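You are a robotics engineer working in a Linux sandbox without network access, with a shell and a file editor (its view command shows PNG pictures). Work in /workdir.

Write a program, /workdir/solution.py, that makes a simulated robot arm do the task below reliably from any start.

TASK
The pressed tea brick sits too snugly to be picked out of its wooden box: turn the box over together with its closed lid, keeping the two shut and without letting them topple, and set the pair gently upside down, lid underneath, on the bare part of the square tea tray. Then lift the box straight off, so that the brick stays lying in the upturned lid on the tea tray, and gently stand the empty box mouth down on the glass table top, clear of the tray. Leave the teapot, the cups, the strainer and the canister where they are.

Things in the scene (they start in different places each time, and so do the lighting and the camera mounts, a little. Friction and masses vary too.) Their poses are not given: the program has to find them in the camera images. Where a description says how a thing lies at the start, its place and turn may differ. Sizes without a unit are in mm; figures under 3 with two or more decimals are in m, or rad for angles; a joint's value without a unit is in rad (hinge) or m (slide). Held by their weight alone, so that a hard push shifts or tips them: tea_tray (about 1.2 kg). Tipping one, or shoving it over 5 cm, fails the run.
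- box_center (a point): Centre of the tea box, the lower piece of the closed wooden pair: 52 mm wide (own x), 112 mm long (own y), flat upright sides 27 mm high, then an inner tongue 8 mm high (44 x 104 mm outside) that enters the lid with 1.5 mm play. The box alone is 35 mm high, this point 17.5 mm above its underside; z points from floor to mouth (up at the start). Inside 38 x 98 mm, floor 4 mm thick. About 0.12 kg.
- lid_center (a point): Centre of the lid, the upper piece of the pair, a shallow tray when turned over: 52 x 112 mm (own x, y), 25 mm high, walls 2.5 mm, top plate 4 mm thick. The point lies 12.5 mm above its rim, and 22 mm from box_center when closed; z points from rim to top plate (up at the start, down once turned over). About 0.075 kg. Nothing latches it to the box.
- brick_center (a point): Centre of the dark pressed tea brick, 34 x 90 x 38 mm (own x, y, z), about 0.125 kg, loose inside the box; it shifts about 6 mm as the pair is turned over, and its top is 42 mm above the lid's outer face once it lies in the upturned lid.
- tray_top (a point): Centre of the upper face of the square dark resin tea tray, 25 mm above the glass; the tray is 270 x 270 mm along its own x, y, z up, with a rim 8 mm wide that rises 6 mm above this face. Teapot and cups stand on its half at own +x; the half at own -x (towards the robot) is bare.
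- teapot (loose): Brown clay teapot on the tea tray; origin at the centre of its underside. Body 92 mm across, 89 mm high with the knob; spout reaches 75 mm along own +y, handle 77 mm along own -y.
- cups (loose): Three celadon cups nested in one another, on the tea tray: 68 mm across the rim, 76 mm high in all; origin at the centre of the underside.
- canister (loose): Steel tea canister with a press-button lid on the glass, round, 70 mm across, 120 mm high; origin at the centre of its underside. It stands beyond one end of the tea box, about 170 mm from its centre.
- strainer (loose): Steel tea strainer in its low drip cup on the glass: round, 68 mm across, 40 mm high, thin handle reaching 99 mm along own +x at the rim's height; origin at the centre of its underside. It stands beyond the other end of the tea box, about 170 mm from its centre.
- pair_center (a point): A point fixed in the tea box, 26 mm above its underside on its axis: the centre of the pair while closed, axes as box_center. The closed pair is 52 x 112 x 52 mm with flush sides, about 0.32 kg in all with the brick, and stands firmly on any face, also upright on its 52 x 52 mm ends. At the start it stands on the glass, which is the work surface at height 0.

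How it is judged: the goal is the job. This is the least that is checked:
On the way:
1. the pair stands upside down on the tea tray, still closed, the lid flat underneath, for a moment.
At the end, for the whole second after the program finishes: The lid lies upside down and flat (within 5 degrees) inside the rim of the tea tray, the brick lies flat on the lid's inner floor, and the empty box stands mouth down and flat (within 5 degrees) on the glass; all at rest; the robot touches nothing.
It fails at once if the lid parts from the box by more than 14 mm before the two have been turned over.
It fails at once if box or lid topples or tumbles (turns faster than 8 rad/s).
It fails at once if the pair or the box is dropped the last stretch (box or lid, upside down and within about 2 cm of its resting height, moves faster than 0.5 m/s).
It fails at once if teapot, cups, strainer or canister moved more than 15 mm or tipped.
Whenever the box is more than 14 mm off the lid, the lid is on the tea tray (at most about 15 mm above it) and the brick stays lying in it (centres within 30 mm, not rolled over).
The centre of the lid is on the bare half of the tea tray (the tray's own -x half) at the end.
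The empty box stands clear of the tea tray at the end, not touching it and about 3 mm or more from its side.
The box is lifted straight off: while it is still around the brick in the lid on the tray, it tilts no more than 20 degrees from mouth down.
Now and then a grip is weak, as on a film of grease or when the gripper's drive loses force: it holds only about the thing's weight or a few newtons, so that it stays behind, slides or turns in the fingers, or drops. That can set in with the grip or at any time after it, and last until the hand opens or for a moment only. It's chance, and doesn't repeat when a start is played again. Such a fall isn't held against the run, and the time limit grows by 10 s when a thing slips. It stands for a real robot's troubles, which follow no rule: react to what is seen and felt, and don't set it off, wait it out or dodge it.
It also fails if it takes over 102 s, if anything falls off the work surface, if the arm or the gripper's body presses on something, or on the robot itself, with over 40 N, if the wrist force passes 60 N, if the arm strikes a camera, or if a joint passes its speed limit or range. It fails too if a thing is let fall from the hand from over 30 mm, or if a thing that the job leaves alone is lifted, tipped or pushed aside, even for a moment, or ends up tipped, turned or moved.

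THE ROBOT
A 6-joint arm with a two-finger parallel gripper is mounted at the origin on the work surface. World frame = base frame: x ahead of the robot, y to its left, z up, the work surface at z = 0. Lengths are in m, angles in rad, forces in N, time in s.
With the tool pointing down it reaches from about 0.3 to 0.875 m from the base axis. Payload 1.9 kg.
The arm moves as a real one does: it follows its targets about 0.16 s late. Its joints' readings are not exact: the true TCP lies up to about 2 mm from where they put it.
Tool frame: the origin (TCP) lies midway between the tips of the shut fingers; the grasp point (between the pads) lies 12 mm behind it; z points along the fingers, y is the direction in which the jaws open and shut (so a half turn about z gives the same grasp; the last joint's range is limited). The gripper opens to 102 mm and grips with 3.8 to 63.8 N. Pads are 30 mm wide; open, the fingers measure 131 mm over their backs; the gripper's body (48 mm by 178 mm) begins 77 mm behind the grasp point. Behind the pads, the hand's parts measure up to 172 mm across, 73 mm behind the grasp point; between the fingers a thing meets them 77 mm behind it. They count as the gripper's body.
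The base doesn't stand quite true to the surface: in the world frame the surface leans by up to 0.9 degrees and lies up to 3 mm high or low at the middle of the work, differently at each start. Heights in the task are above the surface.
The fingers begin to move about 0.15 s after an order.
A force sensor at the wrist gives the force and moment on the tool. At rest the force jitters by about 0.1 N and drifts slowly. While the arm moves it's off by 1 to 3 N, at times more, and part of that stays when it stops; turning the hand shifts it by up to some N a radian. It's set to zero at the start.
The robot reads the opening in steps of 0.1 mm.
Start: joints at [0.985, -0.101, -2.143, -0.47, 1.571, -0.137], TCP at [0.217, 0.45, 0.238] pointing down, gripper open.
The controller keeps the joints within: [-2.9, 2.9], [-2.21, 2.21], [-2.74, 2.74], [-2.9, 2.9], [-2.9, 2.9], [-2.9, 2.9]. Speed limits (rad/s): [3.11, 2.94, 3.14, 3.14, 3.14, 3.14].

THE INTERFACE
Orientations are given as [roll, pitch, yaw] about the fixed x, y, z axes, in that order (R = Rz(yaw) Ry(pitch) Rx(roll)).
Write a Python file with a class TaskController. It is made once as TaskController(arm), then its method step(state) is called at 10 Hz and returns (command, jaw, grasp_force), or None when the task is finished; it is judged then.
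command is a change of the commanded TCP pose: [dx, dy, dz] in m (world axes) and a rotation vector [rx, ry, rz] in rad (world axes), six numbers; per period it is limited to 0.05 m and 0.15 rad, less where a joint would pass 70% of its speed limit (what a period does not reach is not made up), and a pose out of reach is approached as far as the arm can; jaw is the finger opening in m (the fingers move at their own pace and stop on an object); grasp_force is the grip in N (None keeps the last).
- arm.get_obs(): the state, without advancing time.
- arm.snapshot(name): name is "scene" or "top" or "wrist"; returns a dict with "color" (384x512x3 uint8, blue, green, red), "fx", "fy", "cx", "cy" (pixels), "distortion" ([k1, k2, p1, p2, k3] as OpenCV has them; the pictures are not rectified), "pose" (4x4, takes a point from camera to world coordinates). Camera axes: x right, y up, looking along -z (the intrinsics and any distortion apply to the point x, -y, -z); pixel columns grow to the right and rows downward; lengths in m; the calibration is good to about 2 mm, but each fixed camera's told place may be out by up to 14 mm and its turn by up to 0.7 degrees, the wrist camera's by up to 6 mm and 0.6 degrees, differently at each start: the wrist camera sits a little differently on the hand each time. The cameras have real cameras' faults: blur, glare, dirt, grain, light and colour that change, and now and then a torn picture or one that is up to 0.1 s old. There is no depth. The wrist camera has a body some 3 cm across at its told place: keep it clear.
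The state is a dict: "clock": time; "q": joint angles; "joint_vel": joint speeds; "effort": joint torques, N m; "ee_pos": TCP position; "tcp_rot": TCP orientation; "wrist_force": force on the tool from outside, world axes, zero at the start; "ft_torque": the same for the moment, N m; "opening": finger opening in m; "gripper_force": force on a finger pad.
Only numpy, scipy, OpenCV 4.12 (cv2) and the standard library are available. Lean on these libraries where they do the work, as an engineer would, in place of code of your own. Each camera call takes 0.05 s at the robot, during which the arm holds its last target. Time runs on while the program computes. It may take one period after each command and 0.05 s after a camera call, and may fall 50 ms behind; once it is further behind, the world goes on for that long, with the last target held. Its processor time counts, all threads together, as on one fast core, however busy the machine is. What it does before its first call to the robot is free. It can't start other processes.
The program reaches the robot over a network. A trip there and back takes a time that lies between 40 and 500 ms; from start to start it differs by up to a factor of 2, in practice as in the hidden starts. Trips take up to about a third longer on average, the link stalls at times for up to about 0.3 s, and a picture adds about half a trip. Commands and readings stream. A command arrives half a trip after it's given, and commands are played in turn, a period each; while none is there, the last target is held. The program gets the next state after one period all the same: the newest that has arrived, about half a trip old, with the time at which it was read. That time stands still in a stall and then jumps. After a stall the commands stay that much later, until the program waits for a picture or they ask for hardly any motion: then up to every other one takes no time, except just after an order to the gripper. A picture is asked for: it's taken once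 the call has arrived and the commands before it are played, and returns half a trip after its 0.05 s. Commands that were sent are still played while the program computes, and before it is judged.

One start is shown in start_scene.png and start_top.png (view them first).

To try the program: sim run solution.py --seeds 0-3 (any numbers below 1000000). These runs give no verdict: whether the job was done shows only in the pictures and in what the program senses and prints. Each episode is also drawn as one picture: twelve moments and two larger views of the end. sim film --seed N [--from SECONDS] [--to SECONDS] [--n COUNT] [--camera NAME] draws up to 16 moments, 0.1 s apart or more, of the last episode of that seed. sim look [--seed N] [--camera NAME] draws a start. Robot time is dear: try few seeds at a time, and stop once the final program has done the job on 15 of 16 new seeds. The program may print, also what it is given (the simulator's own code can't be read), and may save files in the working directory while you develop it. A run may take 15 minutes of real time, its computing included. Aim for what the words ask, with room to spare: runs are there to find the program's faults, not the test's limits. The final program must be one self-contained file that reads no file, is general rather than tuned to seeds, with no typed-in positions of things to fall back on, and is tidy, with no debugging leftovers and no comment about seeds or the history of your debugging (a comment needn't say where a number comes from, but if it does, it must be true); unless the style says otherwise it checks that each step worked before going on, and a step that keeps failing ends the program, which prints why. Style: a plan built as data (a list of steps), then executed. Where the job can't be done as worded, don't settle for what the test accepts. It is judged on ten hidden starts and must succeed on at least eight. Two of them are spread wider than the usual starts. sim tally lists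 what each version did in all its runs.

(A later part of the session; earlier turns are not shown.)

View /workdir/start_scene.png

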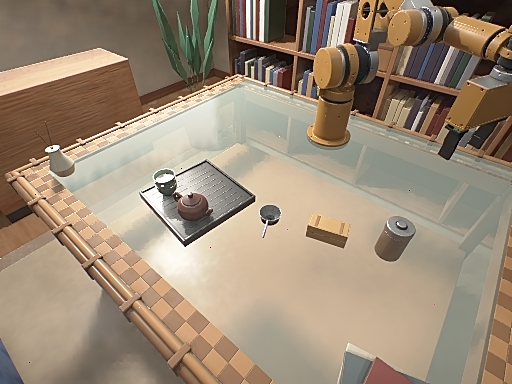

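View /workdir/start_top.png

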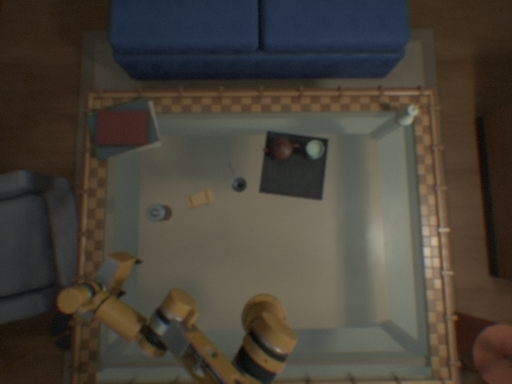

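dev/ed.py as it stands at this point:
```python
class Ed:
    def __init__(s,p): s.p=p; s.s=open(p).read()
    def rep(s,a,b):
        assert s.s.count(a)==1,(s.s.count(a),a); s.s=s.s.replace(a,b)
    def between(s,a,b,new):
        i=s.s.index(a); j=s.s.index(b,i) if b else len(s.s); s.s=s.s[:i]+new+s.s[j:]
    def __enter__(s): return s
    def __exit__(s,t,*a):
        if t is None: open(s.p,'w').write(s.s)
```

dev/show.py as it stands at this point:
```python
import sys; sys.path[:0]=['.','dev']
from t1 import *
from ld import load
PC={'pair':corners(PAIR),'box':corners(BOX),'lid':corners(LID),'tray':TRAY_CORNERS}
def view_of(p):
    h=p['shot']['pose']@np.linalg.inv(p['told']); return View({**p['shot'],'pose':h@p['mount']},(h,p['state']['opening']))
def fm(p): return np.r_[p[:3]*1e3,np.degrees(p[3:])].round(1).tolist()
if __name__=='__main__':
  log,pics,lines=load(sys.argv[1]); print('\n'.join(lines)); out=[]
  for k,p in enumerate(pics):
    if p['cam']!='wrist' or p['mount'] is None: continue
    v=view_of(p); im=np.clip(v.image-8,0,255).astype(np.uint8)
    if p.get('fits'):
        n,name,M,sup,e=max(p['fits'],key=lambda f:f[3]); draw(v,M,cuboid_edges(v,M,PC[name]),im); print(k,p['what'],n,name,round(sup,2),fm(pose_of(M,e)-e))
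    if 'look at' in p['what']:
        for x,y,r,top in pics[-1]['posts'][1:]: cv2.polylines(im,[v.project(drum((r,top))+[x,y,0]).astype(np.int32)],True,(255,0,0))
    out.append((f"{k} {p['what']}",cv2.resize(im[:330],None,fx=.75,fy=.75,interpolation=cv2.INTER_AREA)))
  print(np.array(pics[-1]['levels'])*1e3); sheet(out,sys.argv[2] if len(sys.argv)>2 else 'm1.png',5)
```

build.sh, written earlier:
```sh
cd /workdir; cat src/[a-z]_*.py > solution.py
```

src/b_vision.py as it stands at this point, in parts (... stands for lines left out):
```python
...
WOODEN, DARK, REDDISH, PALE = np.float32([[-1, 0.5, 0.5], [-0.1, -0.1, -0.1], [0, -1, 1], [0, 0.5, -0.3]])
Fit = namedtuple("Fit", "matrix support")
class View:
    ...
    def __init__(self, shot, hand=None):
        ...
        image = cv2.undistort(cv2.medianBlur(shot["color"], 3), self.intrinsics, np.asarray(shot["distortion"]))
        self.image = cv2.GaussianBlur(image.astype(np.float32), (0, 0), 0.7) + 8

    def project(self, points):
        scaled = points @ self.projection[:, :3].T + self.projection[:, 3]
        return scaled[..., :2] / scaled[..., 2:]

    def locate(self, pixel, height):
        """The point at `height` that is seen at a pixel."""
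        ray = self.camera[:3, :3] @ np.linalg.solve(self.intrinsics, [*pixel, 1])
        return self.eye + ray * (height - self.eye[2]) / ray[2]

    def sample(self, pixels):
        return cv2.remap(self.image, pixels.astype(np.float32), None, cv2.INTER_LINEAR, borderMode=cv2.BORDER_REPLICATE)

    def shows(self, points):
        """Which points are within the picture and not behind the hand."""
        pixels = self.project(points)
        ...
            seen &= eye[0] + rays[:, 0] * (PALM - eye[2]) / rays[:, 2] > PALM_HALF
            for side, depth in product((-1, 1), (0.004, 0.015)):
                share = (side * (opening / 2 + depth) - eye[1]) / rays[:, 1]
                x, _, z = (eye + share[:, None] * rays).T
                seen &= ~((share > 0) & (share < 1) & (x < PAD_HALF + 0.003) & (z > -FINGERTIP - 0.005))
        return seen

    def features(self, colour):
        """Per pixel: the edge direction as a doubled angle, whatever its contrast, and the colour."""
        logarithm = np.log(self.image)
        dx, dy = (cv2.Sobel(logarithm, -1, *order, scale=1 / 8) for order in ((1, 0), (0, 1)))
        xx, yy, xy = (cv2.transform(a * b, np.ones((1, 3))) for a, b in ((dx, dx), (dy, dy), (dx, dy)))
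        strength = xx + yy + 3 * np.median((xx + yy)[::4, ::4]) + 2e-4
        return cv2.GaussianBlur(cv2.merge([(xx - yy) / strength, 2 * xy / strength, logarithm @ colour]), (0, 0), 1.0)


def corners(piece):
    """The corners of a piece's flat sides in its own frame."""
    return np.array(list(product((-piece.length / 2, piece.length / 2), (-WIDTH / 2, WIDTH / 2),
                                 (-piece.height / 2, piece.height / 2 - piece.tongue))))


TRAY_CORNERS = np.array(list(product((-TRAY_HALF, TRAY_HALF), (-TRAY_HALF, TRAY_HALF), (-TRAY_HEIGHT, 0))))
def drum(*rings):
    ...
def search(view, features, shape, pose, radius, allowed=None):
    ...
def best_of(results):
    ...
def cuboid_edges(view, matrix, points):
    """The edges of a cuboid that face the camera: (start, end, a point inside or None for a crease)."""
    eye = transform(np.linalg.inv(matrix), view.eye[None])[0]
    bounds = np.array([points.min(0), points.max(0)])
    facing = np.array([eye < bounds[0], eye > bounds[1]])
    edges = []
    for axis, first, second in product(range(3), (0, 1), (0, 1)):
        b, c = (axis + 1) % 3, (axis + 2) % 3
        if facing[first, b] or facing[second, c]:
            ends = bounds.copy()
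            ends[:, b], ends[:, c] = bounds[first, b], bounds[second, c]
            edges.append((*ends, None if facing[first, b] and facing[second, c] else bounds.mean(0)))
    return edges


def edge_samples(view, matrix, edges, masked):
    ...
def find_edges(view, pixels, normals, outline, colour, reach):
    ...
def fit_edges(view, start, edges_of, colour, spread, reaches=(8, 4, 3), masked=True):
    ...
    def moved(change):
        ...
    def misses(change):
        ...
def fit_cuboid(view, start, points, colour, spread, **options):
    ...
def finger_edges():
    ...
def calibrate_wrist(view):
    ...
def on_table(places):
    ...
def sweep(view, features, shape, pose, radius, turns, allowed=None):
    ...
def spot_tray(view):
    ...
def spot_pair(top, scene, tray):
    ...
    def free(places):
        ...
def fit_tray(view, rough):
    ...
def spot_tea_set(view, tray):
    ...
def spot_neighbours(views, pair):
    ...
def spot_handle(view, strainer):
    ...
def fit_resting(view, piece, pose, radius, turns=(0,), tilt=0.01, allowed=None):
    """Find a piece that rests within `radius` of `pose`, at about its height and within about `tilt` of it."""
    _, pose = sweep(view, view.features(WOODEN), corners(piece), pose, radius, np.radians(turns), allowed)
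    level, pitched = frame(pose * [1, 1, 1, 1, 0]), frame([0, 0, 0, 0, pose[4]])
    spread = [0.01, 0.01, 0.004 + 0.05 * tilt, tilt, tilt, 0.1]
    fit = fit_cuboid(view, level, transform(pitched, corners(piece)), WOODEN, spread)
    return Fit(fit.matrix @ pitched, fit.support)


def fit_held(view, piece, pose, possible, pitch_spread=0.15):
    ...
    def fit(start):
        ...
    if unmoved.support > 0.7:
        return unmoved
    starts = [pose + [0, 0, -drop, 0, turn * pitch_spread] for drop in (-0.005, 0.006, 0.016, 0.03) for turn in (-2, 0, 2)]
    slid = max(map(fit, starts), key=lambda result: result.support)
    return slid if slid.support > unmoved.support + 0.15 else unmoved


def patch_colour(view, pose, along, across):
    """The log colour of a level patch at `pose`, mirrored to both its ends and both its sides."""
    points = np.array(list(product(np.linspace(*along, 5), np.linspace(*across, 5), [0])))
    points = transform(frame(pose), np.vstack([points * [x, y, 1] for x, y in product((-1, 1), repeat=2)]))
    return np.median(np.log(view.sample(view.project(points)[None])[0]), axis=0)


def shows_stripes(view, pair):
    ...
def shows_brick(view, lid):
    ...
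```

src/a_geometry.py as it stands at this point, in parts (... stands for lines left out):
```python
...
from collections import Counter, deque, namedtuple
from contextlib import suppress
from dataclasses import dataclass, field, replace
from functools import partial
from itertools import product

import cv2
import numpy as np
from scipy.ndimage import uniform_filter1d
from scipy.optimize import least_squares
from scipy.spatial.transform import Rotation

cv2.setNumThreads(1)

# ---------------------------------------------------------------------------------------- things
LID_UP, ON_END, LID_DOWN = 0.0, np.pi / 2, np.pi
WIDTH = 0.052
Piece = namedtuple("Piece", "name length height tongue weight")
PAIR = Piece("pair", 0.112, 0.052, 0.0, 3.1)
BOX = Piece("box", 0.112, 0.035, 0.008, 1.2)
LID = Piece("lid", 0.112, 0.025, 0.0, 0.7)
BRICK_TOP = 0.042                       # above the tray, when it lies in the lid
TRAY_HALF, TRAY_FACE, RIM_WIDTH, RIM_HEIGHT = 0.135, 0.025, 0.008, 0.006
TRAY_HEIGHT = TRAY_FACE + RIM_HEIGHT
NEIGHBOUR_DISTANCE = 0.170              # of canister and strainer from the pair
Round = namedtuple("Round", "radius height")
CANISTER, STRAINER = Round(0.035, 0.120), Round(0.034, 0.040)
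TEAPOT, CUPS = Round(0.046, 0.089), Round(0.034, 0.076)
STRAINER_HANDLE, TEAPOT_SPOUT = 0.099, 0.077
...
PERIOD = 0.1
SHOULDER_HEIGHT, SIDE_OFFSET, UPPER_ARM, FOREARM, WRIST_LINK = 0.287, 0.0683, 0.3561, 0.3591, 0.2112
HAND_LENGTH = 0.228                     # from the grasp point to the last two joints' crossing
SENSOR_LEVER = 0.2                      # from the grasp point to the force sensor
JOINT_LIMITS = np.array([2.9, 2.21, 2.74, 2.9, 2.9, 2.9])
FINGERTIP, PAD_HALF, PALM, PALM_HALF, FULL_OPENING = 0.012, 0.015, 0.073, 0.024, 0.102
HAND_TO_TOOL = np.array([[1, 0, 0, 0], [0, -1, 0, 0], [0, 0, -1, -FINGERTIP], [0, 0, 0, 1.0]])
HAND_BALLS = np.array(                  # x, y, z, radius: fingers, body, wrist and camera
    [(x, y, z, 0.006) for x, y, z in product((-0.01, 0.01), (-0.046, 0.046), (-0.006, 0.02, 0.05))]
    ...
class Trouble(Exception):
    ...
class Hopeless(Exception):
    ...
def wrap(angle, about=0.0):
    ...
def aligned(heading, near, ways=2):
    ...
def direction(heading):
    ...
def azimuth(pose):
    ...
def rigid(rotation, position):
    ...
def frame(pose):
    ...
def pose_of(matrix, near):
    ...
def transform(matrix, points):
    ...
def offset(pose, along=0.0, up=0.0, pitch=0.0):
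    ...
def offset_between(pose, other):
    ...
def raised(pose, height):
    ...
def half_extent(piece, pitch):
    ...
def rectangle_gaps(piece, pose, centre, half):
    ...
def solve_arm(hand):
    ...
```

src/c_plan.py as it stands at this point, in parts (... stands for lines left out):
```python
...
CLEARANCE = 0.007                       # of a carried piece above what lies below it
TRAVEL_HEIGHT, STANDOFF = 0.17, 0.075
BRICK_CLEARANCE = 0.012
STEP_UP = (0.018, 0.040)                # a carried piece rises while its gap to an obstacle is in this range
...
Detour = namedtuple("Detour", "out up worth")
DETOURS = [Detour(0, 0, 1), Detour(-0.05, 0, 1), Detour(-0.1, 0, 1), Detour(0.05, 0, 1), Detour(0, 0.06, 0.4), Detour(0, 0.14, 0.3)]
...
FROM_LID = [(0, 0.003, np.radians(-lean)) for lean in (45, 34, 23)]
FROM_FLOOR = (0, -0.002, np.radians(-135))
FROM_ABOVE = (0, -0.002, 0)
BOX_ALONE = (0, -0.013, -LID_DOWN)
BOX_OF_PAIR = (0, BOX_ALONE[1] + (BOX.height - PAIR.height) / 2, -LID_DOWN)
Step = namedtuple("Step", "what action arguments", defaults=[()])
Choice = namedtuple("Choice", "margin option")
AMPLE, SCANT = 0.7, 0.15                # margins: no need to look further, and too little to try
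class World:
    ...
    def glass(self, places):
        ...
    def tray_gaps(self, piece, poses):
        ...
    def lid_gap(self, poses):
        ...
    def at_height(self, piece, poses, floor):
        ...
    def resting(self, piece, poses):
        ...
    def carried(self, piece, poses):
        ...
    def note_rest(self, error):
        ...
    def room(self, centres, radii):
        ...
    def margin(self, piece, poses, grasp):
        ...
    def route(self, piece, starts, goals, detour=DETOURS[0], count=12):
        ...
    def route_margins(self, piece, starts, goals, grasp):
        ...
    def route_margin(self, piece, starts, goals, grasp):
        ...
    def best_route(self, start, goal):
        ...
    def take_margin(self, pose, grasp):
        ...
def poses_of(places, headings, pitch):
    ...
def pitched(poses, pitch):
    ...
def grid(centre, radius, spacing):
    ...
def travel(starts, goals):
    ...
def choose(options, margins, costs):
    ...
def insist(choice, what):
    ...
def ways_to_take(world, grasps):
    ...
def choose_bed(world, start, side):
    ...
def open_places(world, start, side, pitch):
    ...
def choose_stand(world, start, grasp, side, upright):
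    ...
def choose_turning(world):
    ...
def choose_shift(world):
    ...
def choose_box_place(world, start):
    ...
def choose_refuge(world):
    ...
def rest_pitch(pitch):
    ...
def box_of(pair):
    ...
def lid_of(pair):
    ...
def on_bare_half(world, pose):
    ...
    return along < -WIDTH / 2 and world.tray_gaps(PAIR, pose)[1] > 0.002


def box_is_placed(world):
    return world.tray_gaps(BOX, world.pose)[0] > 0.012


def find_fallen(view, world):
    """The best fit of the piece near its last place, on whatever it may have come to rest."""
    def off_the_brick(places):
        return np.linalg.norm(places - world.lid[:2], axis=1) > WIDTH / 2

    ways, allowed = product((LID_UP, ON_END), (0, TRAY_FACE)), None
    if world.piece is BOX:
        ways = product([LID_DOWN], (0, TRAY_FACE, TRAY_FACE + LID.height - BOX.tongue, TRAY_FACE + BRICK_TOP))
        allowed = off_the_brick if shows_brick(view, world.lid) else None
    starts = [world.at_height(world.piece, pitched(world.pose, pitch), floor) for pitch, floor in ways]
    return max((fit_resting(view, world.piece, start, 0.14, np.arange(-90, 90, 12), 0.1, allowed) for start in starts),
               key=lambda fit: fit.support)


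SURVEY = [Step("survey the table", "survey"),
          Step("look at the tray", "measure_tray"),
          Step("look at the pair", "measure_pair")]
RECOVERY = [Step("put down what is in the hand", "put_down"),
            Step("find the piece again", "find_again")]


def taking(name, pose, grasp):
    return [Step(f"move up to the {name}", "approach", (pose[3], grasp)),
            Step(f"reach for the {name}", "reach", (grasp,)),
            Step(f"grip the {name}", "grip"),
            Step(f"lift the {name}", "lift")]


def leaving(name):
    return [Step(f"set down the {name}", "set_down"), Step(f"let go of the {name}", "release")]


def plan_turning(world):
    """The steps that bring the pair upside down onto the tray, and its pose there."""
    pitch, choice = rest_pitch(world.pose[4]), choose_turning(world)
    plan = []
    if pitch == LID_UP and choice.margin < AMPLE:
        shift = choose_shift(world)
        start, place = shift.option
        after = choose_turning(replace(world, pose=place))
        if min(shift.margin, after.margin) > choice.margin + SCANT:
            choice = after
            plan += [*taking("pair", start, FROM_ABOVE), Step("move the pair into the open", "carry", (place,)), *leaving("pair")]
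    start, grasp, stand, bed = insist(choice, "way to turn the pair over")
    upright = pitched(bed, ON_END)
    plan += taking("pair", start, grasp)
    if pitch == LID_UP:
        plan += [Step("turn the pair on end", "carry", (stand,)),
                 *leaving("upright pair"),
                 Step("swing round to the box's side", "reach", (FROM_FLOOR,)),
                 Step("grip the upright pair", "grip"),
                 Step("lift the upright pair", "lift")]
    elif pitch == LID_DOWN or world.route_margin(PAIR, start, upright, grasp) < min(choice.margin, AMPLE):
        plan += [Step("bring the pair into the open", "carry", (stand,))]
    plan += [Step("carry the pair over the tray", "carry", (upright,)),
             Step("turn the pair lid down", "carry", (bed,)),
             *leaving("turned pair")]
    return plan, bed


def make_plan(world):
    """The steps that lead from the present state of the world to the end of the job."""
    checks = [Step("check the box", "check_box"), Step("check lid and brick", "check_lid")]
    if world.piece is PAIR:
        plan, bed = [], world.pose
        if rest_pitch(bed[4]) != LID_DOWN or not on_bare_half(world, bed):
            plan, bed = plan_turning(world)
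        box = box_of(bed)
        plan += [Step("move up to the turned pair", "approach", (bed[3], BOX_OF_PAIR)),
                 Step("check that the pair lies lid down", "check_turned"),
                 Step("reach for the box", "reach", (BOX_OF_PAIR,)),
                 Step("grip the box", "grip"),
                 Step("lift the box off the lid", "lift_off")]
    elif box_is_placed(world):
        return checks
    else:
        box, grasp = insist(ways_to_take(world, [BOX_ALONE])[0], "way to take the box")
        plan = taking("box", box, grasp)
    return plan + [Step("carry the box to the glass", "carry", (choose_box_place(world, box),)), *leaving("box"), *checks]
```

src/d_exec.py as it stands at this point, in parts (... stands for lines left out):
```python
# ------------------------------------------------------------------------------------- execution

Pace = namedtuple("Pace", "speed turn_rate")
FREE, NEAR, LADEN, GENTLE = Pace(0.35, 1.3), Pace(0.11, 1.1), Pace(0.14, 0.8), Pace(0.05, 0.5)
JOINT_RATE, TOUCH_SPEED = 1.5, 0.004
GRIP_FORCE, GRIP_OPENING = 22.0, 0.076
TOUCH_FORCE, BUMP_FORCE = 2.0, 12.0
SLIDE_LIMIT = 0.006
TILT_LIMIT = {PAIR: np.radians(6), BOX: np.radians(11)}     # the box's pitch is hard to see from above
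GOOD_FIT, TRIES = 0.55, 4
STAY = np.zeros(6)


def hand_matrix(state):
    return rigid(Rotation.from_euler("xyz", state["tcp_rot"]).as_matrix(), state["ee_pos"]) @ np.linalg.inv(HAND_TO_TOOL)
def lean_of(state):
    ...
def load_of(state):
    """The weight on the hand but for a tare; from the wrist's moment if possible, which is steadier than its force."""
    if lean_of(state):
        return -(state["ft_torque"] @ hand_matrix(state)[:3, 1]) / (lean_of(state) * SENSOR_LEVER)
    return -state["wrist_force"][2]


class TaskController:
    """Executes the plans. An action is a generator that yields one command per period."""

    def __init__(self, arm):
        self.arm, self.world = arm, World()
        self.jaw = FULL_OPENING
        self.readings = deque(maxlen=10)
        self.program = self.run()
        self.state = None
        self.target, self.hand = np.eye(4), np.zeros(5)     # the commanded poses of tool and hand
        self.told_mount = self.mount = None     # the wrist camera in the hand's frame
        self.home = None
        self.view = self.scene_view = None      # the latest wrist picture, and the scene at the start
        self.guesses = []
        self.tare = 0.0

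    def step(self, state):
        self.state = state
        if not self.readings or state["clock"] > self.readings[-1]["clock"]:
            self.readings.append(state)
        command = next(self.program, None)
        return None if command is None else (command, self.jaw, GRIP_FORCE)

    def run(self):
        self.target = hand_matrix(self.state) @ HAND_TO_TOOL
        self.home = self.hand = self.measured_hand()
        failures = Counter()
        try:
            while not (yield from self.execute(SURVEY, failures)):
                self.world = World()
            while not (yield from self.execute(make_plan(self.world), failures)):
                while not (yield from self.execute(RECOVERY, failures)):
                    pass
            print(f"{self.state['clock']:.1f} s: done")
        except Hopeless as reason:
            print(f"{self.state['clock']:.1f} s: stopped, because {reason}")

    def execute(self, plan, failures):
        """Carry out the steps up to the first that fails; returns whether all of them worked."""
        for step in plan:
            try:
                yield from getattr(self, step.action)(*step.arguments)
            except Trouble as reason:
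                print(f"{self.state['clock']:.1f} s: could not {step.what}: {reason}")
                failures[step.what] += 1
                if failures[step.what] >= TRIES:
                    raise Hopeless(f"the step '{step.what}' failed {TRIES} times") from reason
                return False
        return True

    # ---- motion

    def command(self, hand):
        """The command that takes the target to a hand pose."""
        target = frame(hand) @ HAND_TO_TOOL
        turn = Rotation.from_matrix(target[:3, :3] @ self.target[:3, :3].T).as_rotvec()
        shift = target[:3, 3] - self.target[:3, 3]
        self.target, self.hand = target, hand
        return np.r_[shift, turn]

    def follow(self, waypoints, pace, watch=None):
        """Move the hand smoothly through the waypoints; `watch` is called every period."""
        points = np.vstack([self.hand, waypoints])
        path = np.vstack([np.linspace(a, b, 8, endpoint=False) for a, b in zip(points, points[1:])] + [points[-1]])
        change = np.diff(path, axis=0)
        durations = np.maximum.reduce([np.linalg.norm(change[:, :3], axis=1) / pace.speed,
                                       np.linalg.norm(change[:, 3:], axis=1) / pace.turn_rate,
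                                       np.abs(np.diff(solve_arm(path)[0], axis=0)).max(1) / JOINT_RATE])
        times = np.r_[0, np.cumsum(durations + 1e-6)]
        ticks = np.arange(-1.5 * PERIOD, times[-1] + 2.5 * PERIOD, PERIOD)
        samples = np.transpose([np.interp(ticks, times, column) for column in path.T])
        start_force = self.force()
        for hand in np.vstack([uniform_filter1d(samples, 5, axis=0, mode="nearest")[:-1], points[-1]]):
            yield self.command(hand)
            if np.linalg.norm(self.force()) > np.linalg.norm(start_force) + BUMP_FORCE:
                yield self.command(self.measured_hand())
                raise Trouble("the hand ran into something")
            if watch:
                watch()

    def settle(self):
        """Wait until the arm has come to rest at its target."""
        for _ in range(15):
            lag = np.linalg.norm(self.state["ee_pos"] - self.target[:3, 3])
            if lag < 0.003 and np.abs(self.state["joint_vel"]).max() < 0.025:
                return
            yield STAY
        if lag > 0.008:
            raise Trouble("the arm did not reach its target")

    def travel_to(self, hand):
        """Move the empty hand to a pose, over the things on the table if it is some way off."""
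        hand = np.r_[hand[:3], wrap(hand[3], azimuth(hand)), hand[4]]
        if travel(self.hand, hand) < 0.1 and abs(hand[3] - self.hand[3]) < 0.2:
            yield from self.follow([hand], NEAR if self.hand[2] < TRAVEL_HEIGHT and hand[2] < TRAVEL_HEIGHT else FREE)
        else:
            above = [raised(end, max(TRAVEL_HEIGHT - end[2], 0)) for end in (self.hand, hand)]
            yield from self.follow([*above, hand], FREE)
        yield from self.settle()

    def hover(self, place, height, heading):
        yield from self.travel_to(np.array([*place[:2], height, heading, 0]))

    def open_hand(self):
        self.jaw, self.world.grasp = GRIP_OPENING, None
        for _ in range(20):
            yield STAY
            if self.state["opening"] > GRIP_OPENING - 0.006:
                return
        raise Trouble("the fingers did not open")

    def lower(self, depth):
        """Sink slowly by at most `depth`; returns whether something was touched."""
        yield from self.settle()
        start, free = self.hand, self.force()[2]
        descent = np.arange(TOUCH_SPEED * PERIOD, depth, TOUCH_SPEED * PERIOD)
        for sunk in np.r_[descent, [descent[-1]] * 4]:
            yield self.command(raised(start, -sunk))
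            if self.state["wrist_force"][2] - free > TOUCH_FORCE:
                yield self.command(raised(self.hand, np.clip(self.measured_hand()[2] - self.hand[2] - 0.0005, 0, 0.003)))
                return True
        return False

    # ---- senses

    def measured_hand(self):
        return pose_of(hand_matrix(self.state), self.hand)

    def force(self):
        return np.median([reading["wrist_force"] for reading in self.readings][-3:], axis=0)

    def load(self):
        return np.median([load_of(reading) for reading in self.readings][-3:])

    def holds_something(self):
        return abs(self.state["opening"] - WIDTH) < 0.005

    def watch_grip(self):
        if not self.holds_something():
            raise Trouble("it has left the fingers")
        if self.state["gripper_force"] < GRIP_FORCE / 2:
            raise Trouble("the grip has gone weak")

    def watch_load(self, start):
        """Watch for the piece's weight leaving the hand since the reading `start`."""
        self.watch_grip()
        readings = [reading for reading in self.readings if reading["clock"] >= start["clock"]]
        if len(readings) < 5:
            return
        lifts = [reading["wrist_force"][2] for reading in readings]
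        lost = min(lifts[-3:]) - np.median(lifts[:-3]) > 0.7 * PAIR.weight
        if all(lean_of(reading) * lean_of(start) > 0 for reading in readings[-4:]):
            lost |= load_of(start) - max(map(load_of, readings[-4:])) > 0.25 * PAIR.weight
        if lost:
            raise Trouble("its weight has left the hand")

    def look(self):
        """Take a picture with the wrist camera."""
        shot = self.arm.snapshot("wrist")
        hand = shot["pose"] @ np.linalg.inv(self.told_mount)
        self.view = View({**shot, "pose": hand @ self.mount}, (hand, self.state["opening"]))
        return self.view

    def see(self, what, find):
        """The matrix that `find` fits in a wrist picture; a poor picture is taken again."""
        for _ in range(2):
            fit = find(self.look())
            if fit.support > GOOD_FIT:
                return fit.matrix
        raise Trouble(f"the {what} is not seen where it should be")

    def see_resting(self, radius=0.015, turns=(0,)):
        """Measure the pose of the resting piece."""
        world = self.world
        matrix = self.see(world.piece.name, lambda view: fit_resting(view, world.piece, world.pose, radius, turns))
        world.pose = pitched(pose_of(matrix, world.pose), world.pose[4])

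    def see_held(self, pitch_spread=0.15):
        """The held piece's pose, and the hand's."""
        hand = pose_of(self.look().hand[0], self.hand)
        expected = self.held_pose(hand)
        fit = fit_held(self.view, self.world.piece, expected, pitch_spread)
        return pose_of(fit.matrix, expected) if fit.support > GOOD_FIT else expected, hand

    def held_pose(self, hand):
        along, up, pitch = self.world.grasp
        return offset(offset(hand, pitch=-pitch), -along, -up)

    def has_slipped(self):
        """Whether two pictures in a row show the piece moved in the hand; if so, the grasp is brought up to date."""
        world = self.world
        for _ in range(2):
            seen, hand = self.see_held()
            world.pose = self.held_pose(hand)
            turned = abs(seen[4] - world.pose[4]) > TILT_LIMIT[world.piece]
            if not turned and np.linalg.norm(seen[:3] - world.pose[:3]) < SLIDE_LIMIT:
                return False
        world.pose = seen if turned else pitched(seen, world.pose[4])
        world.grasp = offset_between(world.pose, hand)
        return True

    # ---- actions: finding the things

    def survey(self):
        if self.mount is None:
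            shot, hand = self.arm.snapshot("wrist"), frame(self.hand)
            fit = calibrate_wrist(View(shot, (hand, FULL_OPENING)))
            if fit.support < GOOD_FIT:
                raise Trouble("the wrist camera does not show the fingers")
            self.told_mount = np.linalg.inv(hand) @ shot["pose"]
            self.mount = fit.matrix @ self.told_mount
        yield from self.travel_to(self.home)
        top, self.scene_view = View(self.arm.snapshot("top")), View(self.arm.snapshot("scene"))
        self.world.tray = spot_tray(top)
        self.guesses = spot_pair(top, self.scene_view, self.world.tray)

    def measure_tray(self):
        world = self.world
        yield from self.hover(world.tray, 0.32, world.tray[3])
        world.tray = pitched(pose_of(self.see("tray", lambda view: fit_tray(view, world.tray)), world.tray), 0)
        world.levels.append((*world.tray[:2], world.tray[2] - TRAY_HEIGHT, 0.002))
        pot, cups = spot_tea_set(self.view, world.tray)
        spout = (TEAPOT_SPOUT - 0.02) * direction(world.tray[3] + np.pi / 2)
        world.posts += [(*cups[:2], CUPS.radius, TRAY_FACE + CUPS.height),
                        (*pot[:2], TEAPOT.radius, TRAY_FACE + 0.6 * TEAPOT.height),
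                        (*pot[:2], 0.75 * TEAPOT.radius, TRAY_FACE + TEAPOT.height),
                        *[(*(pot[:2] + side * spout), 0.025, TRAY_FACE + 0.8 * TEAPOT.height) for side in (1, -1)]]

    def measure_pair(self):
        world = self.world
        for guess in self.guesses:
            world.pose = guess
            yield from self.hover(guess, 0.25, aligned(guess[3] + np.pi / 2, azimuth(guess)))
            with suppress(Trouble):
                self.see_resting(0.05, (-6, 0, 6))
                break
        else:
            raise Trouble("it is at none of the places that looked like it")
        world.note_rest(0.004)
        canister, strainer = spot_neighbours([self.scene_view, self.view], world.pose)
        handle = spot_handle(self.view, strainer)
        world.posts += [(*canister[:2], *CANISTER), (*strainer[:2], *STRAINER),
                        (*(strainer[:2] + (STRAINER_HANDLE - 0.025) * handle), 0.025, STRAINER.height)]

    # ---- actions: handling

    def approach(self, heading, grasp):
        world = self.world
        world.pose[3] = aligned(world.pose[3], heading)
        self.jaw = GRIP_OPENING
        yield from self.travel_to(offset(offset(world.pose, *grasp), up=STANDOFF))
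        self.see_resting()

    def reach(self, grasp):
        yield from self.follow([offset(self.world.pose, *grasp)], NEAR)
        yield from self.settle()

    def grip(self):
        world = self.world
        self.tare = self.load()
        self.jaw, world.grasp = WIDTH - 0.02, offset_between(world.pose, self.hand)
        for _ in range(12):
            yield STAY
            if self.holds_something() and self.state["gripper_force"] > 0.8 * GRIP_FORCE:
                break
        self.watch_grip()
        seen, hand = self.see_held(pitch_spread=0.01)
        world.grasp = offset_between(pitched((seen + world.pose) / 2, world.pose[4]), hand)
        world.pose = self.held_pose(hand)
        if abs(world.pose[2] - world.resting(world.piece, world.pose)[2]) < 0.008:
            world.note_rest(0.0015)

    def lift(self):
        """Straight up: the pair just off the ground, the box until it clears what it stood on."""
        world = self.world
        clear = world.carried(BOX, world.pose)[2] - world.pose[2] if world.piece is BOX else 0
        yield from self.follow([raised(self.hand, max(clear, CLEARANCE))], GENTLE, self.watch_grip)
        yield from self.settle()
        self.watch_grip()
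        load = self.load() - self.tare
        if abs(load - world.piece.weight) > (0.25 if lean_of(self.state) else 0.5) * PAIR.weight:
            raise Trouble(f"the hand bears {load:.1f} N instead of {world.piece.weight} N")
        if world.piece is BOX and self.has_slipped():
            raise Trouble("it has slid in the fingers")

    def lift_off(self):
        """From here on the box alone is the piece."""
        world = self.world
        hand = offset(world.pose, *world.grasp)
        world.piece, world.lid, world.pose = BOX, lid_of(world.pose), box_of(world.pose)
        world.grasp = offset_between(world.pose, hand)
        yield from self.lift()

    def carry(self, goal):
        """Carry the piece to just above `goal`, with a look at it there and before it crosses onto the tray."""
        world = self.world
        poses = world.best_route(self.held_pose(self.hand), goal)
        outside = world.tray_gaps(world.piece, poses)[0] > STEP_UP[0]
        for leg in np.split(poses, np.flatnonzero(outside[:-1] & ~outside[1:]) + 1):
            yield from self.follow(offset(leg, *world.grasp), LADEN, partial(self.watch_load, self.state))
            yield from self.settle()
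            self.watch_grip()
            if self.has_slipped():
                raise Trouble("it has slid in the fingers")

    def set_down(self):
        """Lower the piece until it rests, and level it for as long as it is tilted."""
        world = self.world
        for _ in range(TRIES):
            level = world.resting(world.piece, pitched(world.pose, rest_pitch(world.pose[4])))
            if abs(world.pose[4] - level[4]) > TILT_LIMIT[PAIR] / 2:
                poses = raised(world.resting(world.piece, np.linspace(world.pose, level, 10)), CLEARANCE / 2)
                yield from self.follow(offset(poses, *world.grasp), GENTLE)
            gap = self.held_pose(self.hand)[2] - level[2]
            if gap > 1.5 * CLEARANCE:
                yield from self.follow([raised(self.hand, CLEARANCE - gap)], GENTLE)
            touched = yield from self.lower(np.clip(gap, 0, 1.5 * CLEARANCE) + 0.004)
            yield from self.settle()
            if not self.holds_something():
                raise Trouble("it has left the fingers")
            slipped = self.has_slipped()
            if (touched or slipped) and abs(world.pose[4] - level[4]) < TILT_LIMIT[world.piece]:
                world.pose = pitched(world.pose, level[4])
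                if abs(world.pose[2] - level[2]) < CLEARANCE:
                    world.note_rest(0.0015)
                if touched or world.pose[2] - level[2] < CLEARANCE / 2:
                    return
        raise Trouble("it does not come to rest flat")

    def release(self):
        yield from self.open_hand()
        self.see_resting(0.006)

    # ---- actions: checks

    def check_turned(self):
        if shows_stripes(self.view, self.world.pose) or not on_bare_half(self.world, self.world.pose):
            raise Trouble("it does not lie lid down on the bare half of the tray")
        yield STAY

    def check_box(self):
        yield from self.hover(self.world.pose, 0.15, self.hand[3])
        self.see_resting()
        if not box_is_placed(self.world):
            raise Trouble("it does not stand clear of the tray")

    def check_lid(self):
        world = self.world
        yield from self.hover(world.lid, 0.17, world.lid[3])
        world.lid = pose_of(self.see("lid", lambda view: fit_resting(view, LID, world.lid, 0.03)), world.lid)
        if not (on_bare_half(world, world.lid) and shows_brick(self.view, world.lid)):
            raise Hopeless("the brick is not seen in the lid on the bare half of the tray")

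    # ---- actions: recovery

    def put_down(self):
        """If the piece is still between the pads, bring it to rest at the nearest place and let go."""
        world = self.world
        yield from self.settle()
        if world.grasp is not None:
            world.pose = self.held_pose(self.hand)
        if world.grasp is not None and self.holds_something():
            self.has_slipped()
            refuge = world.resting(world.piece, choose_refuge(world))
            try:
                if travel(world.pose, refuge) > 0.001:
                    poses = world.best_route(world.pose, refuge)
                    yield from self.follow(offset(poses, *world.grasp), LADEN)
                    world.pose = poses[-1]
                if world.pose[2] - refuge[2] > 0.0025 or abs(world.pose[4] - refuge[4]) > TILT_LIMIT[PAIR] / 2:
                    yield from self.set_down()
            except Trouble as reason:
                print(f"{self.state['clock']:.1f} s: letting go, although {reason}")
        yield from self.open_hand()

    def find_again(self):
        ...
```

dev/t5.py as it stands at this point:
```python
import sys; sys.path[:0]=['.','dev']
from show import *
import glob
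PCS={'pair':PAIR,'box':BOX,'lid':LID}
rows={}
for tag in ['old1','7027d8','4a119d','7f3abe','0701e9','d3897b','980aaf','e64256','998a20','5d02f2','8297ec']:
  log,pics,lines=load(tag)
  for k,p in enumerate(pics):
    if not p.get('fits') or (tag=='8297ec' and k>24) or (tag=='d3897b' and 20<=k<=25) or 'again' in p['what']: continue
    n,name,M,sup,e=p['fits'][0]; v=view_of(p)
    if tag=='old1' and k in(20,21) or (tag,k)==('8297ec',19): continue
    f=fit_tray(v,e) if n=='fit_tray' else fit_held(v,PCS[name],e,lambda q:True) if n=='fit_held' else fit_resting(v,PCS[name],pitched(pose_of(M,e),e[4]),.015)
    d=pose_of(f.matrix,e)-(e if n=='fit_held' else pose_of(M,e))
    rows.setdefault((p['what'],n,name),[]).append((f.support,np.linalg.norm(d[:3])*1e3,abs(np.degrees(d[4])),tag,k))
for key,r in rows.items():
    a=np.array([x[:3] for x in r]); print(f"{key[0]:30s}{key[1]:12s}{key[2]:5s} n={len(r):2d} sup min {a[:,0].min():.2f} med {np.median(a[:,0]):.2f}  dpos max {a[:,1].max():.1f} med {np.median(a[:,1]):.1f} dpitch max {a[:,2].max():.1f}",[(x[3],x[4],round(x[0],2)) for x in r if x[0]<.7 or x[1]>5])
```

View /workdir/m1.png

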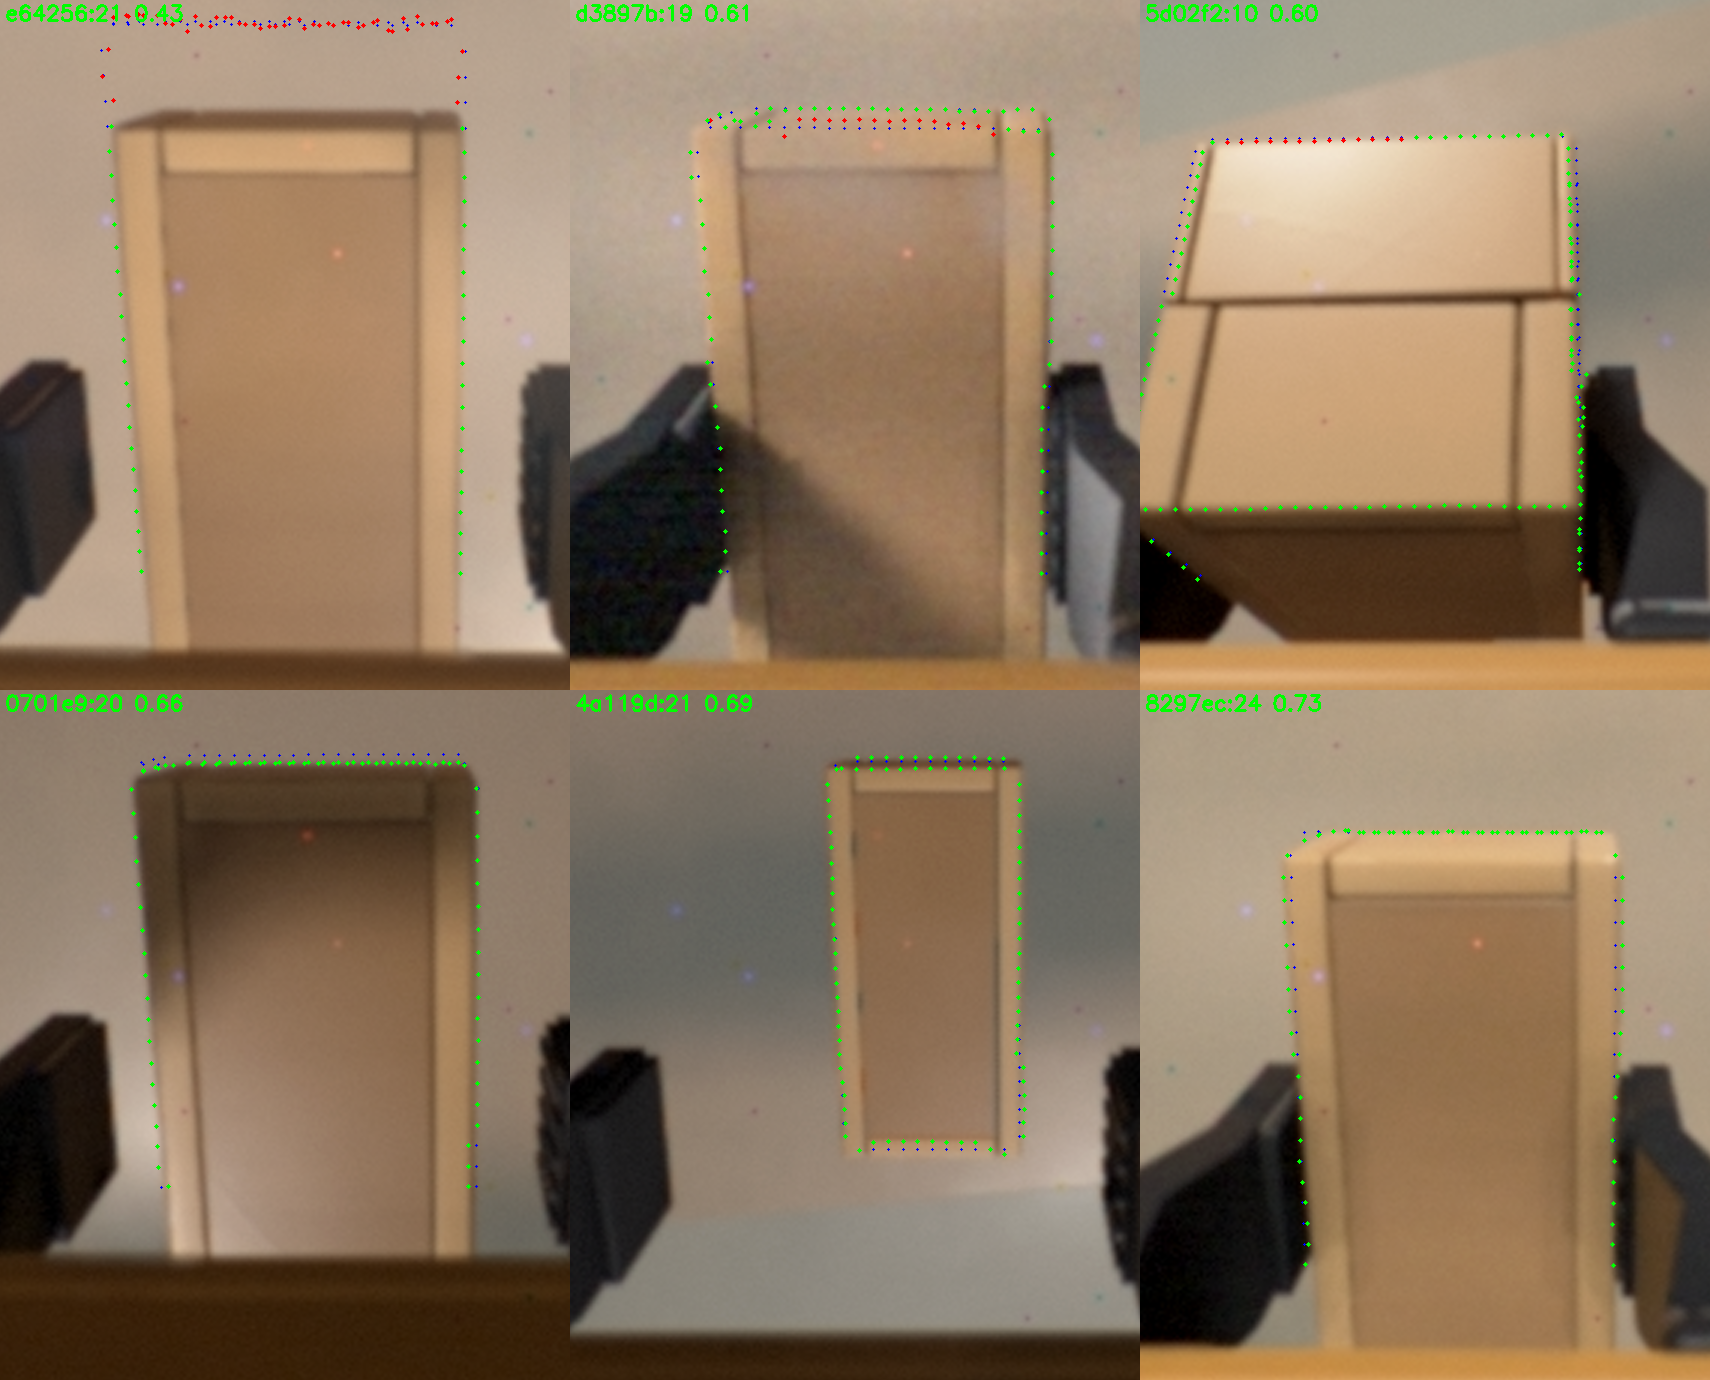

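```bash
cd /workdir; python3 - <<'E'
import sys; sys.path.insert(0,'dev')
from ed import Ed
with Ed('src/b_vision.py') as e:
    e.between("    def locate(self","    def sample",'')
    e.between("    def features(self","def corners",'''    def uncovered(self):
        """A mask of the pixels that the hand does not cover."""
        height, width = self.image.shape[:2]
        pixels = np.stack(np.meshgrid(np.arange(2, width, 4), np.arange(2, height, 4), [1]), -1).reshape(-1, 3)
        points = transform(self.camera, 0.4 * pixels @ np.linalg.inv(self.intrinsics).T)
        return cv2.resize(self.shows(points).reshape(height // 4, -1).astype(np.float32), (width, height))

    def features(self, colour):
        """Per pixel: the edge direction as a doubled angle, whatever its contrast, and the colour above the usual."""
        logarithm = np.log(self.image)
        dx, dy = (cv2.Sobel(logarithm, -1, *order, scale=1 / 8) for order in ((1, 0), (0, 1)))
        xx, yy, xy = (cv2.transform(a * b, np.ones((1, 3))) for a, b in ((dx, dx), (dy, dy), (dx, dy)))
        strength = xx + yy + 3 * np.median((xx + yy)[::4, ::4]) + 2e-4
        tint, mask = logarithm @ colour, self.uncovered()
        tint -= np.median(tint[::4, ::4][mask[::4, ::4] > 0])
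        return cv2.GaussianBlur(cv2.merge([(xx - yy) / strength, 2 * xy / strength, tint]) * mask[..., None], (0, 0), 1.0)


''')
    e.between("    facing = np.array([eye","    return edges",'''    facing = np.array([bounds[0] - eye, eye - bounds[1]]) / np.linalg.norm(eye)
    edges = []
    for axis, first, second in product(range(3), (0, 1), (0, 1)):
        b, c = (axis + 1) % 3, (axis + 2) % 3
        less, more = sorted((facing[first, b], facing[second, c]))
        if less <= 0 < more or less > 0.15:             # a crease beside a face seen edge-on is too close to the outline
            ends = bounds.copy()
            ends[:, b], ends[:, c] = bounds[first, b], bounds[second, c]
            edges.append((*ends, None if less > 0 else bounds.mean(0)))
''')
    e.rep("< 1.2))))","< 1.5))))")
    e.rep("def patch_colour",'''def looks_wooden(view, points):
    """Which points of the picture are more like wood than most of it is."""
    tint = cv2.blur(view.features(WOODEN)[..., 2], (15, 15))
    return map_coordinates(tint, view.project(points).T[::-1], order=0) > 0.08


def patch_colour''')
with Ed('src/a_geometry.py') as e:
    e.rep("import uniform_filter1d","import map_coordinates, uniform_filter1d")
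with Ed('src/c_plan.py') as e:
    e.between("def find_fallen","SURVEY = [",'''def find_fallen(view, world):
    """The best fit of the piece near its last place, on whatever it may have come to rest."""
    def over_tray(places):
        return np.abs((places - world.tray[:2]) @ direction(world.tray[3] + np.array([0, np.pi / 2])).T).max(1) < TRAY_HALF

    def at_lid(places):
        return np.linalg.norm(places - world.lid[:2], axis=1) < 0.75 * WIDTH

    grounds = [(0, lambda places: ~over_tray(places))]
    if world.piece is PAIR:
        grounds += [(TRAY_FACE, over_tray)]
    else:
        grounds += [(TRAY_FACE, lambda places: over_tray(places) & ~at_lid(places))]
        if not shows_brick(view, world.lid):
            grounds += [(TRAY_FACE + floor, at_lid) for floor in (LID.height - BOX.tongue, BRICK_TOP)]
    tint = cv2.blur(view.features(WOODEN)[..., 2], (15, 15))
    fits = []
    for pitch, (floor, ground) in product((LID_UP, ON_END) if world.piece is PAIR else [LID_DOWN], grounds):
        start = world.at_height(world.piece, pitched(world.pose, pitch), floor)

        def allowed(places):
            tops = np.c_[places, np.full(len(places), start[2] + half_extent(world.piece, pitch)[1])]
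            return ground(places) & (map_coordinates(tint, view.project(tops).T[::-1], order=0) > 0.08)

        fits.append(fit_resting(view, world.piece, start, 0.14, np.arange(-90, 90, 12), 0.1, allowed))
    return max(fits, key=lambda fit: fit.support)


''')
    e.rep('''*leaving("upright pair"),
''','''*leaving("upright pair"),
                 Step("check that the pair stands", "check_standing"),
''')
with Ed('src/b_vision.py') as e:
    e.between("def looks_wooden","def patch_colour","")
    e.rep('''    _, pose = sweep(view, view.features(WOODEN), corners(piece), pose, radius, np.radians(turns), allowed)
''','''    score, pose = sweep(view, view.features(WOODEN), corners(piece), pose, radius, np.radians(turns), allowed)
    if score == -np.inf:
        return Fit(frame(pose), 0.0)
''')
with Ed('src/d_exec.py') as e:
    e.rep("{PAIR: np.radians(6), BOX: np.radians(11)}","{PAIR: np.radians(8), BOX: np.radians(12)}")
    e.rep("TOUCH_FORCE, BUMP_FORCE = 2.0, 12.0","TOUCH_FORCE, SEAT_FORCE, BUMP_FORCE = 2.0, 10.0, 12.0")
    e.between("    def open_hand","    def lower","")
    e.between("    def lower","    # ---- senses",'''    def lower(self, gap):
        """Sink slowly through the expected gap and a little further; returns whether the ground was felt.

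        A touch that comes early may be a tilted piece's edge, so then it takes enough force to press that level.
        """
        yield from self.settle()
        start, free = self.hand, self.force()[2]
        descent = np.arange(0, gap + 0.004, TOUCH_SPEED * PERIOD)[1:]
        for sunk in np.r_[descent, [descent[-1]] * 4]:
            yield self.command(raised(start, -sunk))
            if self.state["wrist_force"][2] - free > (TOUCH_FORCE if gap - sunk < 0.004 else SEAT_FORCE):
                lag = self.measured_hand()[2] - self.hand[2]
                yield self.command(raised(self.hand, np.clip(lag - 0.0005, 0, 0.003)))
                return True
        return False

''')
    e.rep("np.clip(gap, 0, 1.5 * CLEARANCE) + 0.004)","np.clip(gap, 0, 1.5 * CLEARANCE))")
    e.between("    def see_held","    def held_pose",'''    def see_held(self, pitch_spread=0.15):
        """The held piece's pose, and the hand's."""
        def possible(pose):
            along, up, _ = offset_between(pose, hand)
            between_pads = abs(along) < piece.length / 2 + FINGERTIP and abs(up) < piece.height / 2 + FINGERTIP
            return between_pads and pose[2] > self.world.resting(piece, pose)[2] - 0.007

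        piece, hand = self.world.piece, pose_of(self.look().hand[0], self.hand)
        expected = self.held_pose(hand)
        fit = fit_held(self.view, piece, expected, possible, pitch_spread)
        return pose_of(fit.matrix, expected) if fit.support > GOOD_FIT else expected, hand

''')
    e.between("    def release","    def check_turned",'''    def release(self):
        self.jaw, self.world.grasp = GRIP_OPENING, None
        for _ in range(20):
            yield STAY
            if self.state["opening"] > GRIP_OPENING - 0.006:
                return
        raise Trouble("the fingers did not open")

    # ---- actions: checks

    def check_standing(self):
        yield from self.settle()
        expected = self.world.pose
        seen = pose_of(self.see("pair", lambda view: fit_held(view, PAIR, expected, lambda _: True)), expected)
        if np.linalg.norm(seen[:3] - expected[:3]) > 2 * SLIDE_LIMIT or abs(seen[4] - ON_END) > TILT_LIMIT[PAIR]:
            raise Trouble("it has moved since it was let go")

''')
    e.rep("yield from self.open_hand()","yield from self.release()")
    e.between("    def check_lid","    # ---- actions: recovery",'''    def check_lid(self):
        world = self.world
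        yield from self.hover(world.lid, 0.17, world.lid[3])
        with suppress(Trouble):
            lid = pose_of(self.see("lid", lambda view: fit_resting(view, LID, world.lid, 0.03, (-8, 0, 8))), world.lid)
            if on_bare_half(world, lid) and shows_brick(self.view, lid):
                return
        raise Hopeless("the brick is not seen in the lid on the bare half of the tray")

''')
with Ed('dev/t5.py') as e:
    e.rep("or 'again' in p['what']","or 'again' in p['what'] or 'let go' in p['what']")
E
sh dev/build.sh; python3 dev/t5.py | cut -c1-220; cat > dev/t7.py <<'E'
import sys; sys.path[:0]=['.','dev']
from show import *
PCS={'pair':PAIR,'box':BOX,'lid':LID}; rng=np.random.default_rng(0); bad=[]
for tag in sys.argv[1:]:
  log,pics,lines=load(tag)
  for k,p in enumerate(pics):
    if not p.get('fits') or (tag=='8297ec' and k>28) or not any(w in p['what'] for w in('again','check the box','check lid','look at the pair','move up')) or (tag,k)==('8297ec',28): continue
    n,name,M,sup,e=max(p['fits'],key=lambda f:f[3]); v=view_of(p); truth=pose_of(M,e) if name!='lid' else p['pose']
    if (tag,k)==('8297ec',27): truth=p['pose']
    if name=='lid' and not v.shows(transform(frame(truth),corners(BOX))).mean()>.7: continue
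    w=World(tray=p['tray'],piece=PCS[p['piece']],pose=truth+[*rng.uniform(-.05,.05,2),0,rng.uniform(-.5,.5),0],lid=p['lid'],levels=p['levels'])
    t=time.process_time(); f=find_fallen(v,w); q=pose_of(f.matrix,truth); d=np.linalg.norm(q[:3]-truth[:3])*1e3
    ok=d<12 and f.support>.55
    print('' if ok else 'BAD',tag,k,p['what'][:18],f'{f.support:.2f} {d:.0f} {time.process_time()-t:.1f}s', 'stripes' if name=='pair' and abs(np.sin(q[4]))<.5 and shows_stripes(v,q) else '',end=' | ')
    if not ok: bad.append((f'{tag} {k}',draw(v,f.matrix,cuboid_edges(v,f.matrix,corners(w.piece)))))
  print()
if bad: sheet(bad,'m1.png',3)
E
python3 dev/t7.py old1 7027d8 4a119d 7f3abe 0701e9 d3897b 980aaf e64256 998a20 5d02f2 8297ec
```

```text
look at the tray              fit_tray    tray  n=11 sup min 0.95 med 0.99  dpos max 1.9 med 0.0 dpitch max 0.0 []
look at the pair              fit_resting pair  n=11 sup min 0.88 med 0.98  dpos max 2.0 med 0.6 dpitch max 0.0 []
move up to the pair           fit_resting pair  n=13 sup min 0.77 med 0.96  dpos max 1.4 med 0.1 dpitch max 0.3 []
grip the pair                 fit_held    pair  n=13 sup min 0.84 med 0.97  dpos max 3.9 med 1.4 dpitch max 5.5 []
turn the pair on end          fit_held    pair  n=11 sup min 0.92 med 0.98  dpos max 4.9 med 0.8 dpitch max 1.5 []
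set down the upright pair     fit_held    pair  n=11 sup min 0.94 med 1.00  dpos max 5.0 med 0.9 dpitch max 1.5 []
grip the upright pair         fit_held    pair  n=11 sup min 0.64 med 0.96  dpos max 5.0 med 2.4 dpitch max 1.4 [('7f3abe', 10, 0.79), ('5d02f2', 10, 0.64)]
carry the pair over the tray  fit_held    pair  n=17 sup min 0.87 med 0.96  dpos max 2.2 med 1.0 dpitch max 1.5 []
turn the pair lid down        fit_held    pair  n=11 sup min 0.80 med 0.93  dpos max 2.6 med 1.2 dpitch max 3.8 []
set down the turned pair      fit_held    pair  n=11 sup min 0.80 med 0.92  dpos max 2.7 med 0.9 dpitch max 2.4 []
check that the pair lies lid downfit_resting pair  n= 1 sup min 1.00 med 1.00  dpos max 2.2 med 2.2 dpitch max 0.2 []
move up to the box            fit_resting box   n= 3 sup min 0.84 med 0.99  dpos max 1.8 med 1.0 dpitch max 0.2 []
grip the box                  fit_held    box   n= 3 sup min 0.86 med 0.92  dpos max 3.9 med 3.4 dpitch max 1.2 []
lift the box                  fit_held    box   n= 3 sup min 0.83 med 0.89  dpos max 1.9 med 1.8 dpitch max 1.5 []
carry the box to the glass    fit_held    box   n=11 sup min 0.75 med 0.91  dpos max 3.8 med 1.6 dpitch max 3.4 []
check the box                 fit_resting box   n=10 sup min 0.81 med 0.91  dpos max 8.7 med 1.5 dpitch max 0.3 [('7f3abe', 25, 0.84)]
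check lid and brick           fit_resting lid   n=10 sup min 0.93 med 0.99  dpos max 11.5 med 1.7 dpitch max 0.3 [('0701e9', 22, 1.0), ('5d02f2', 23, 0.99)]
put down what is in the hand  fit_held    pair  n= 2 sup min 0.96 med 0.96  dpos max 0.7 med 0.6 dpitch max 1.6 []
move up to the turned pair    fit_resting pair  n=10 sup min 0.85 med 1.00  dpos max 2.9 med 0.4 dpitch max 0.4 []
grip the box                  fit_held    pair  n=10 sup min 0.83 med 0.98  dpos max 6.3 med 1.9 dpitch max 2.4 [('e64256', 17, 0.9)]
lift the box off the lid      fit_held    box   n= 8 sup min 0.77 med 0.90  dpos max 5.1 med 2.5 dpitch max 3.0 [('0701e9', 17, 0.77)]
set down the box              fit_held    box   n= 8 sup min 0.81 med 0.88  dpos max 3.9 med 1.1 dpitch max 2.5 []
put down what is in the hand  fit_held    box   n= 2 sup min 0.93 med 0.94  dpos max 3.2 med 2.6 dpitch max 1.2 []
 old1 4 look at the pair 1.00 2 4.1s stripes | BAD old1 5 move up to the pai 0.76 29 20.1s  |  old1 16 move up to the box 1.00 2 14.6s  |  old1 22 find the piece aga 1.00 1 2.2s  |  old1 23 check the box 1.00 3 3.7s  | 
 7027d8 4 look at the pair 0.94 1 3.9s stripes | BAD 7027d8 5 move up to the pai 0.71 15 19.2s  |  7027d8 12 find the piece aga 0.97 0 7.9s  |  7027d8 13 move up to the pai 0.84 1 20.1s  |  7027d8 19 move up to the tur 1.00 0 11.0s  |  7027d8 25 check the box 0.99 1 7.1s  |  7027d8 26 check lid and bric 0.99 4 3.3s  | 
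 4a119d 4 look at the pair 0.98 2 4.7s stripes |  4a119d 5 move up to the pai 0.98 0 20.6s stripes |  4a119d 15 move up to the tur 1.00 4 15.3s  |  4a119d 21 check the box 0.92 5 12.6s  | 
 7f3abe 4 look at the pair 0.98 1 4.2s stripes | BAD 7f3abe 5 move up to the pai 0.97 23 19.8s stripes |  7f3abe 15 move up to the tur 1.00 0 14.4s  |  7f3abe 18 find the piece aga 0.99 1 8.1s  |  7f3abe 19 move up to the box 0.99 1 14.9s  |  7f3abe 25 check the box 0.95 11 6.3s  |  7f3abe 26 check lid and bric 1.00 5 2.5s  | 
 0701e9 4 look at the pair 0.98 12 3.7s stripes |  0701e9 5 move up to the pai 0.99 0 14.0s stripes |  0701e9 15 move up to the tur 0.97 4 15.6s  |  0701e9 21 check the box 1.00 5 6.0s  | 
 d3897b 4 look at the pair 1.00 1 4.9s stripes | BAD d3897b 5 move up to the pai 0.68 14 21.1s  |  d3897b 16 move up to the tur 1.00 1 15.9s  |  d3897b 26 find the piece aga 0.95 1 3.0s  |  d3897b 27 check the box 0.83 4 4.9s  |  d3897b 28 check lid and bric 0.90 3 1.2s  | 
 980aaf 4 look at the pair 1.00 2 4.7s stripes |  980aaf 5 move up to the pai 0.98 4 15.7s stripes |  980aaf 16 move up to the tur 1.00 0 15.4s  |  980aaf 22 check the box 0.96 1 4.7s  |  980aaf 23 check lid and bric 0.98 2 1.7s  | 
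 e64256 4 look at the pair 0.98 1 4.8s stripes | BAD e64256 5 move up to the pai 0.94 16 16.9s  |  e64256 16 move up to the tur 1.00 0 12.2s  |  e64256 22 check the box 0.94 2 3.8s  |  e64256 23 check lid and bric 0.99 5 2.1s  | 
 998a20 4 look at the pair 0.90 0 4.1s stripes | BAD 998a20 5 move up to the pai 0.70 18 18.3s  |  998a20 8 find the piece aga 0.96 0 6.8s stripes |  998a20 9 move up to the pai 1.00 0 19.3s stripes |  998a20 20 move up to the tur 1.00 1 12.5s  |  998a20 26 check the box 0.99 2 4.4s  |  998a20 27 check lid and bric 0.97 2 3.8s  | 
 5d02f2 4 look at the pair 0.95 1 4.8s stripes |  5d02f2 5 move up to the pai 0.73 1 18.9s stripes |  5d02f2 16 move up to the tur 1.00 0 13.1s  |  5d02f2 22 check the box 1.00 5 6.7s  | 
 8297ec 4 look at the pair 1.00 1 3.9s stripes |  8297ec 5 move up to the pai 0.95 0 18.8s stripes |  8297ec 16 move up to the tur 0.97 1 12.5s  |  8297ec 20 find the piece aga 0.99 2 7.2s  |  8297ec 21 move up to the box 0.97 6 8.1s  | BAD 8297ec 27 find the piece aga 0.73 99 2.2s  |
```

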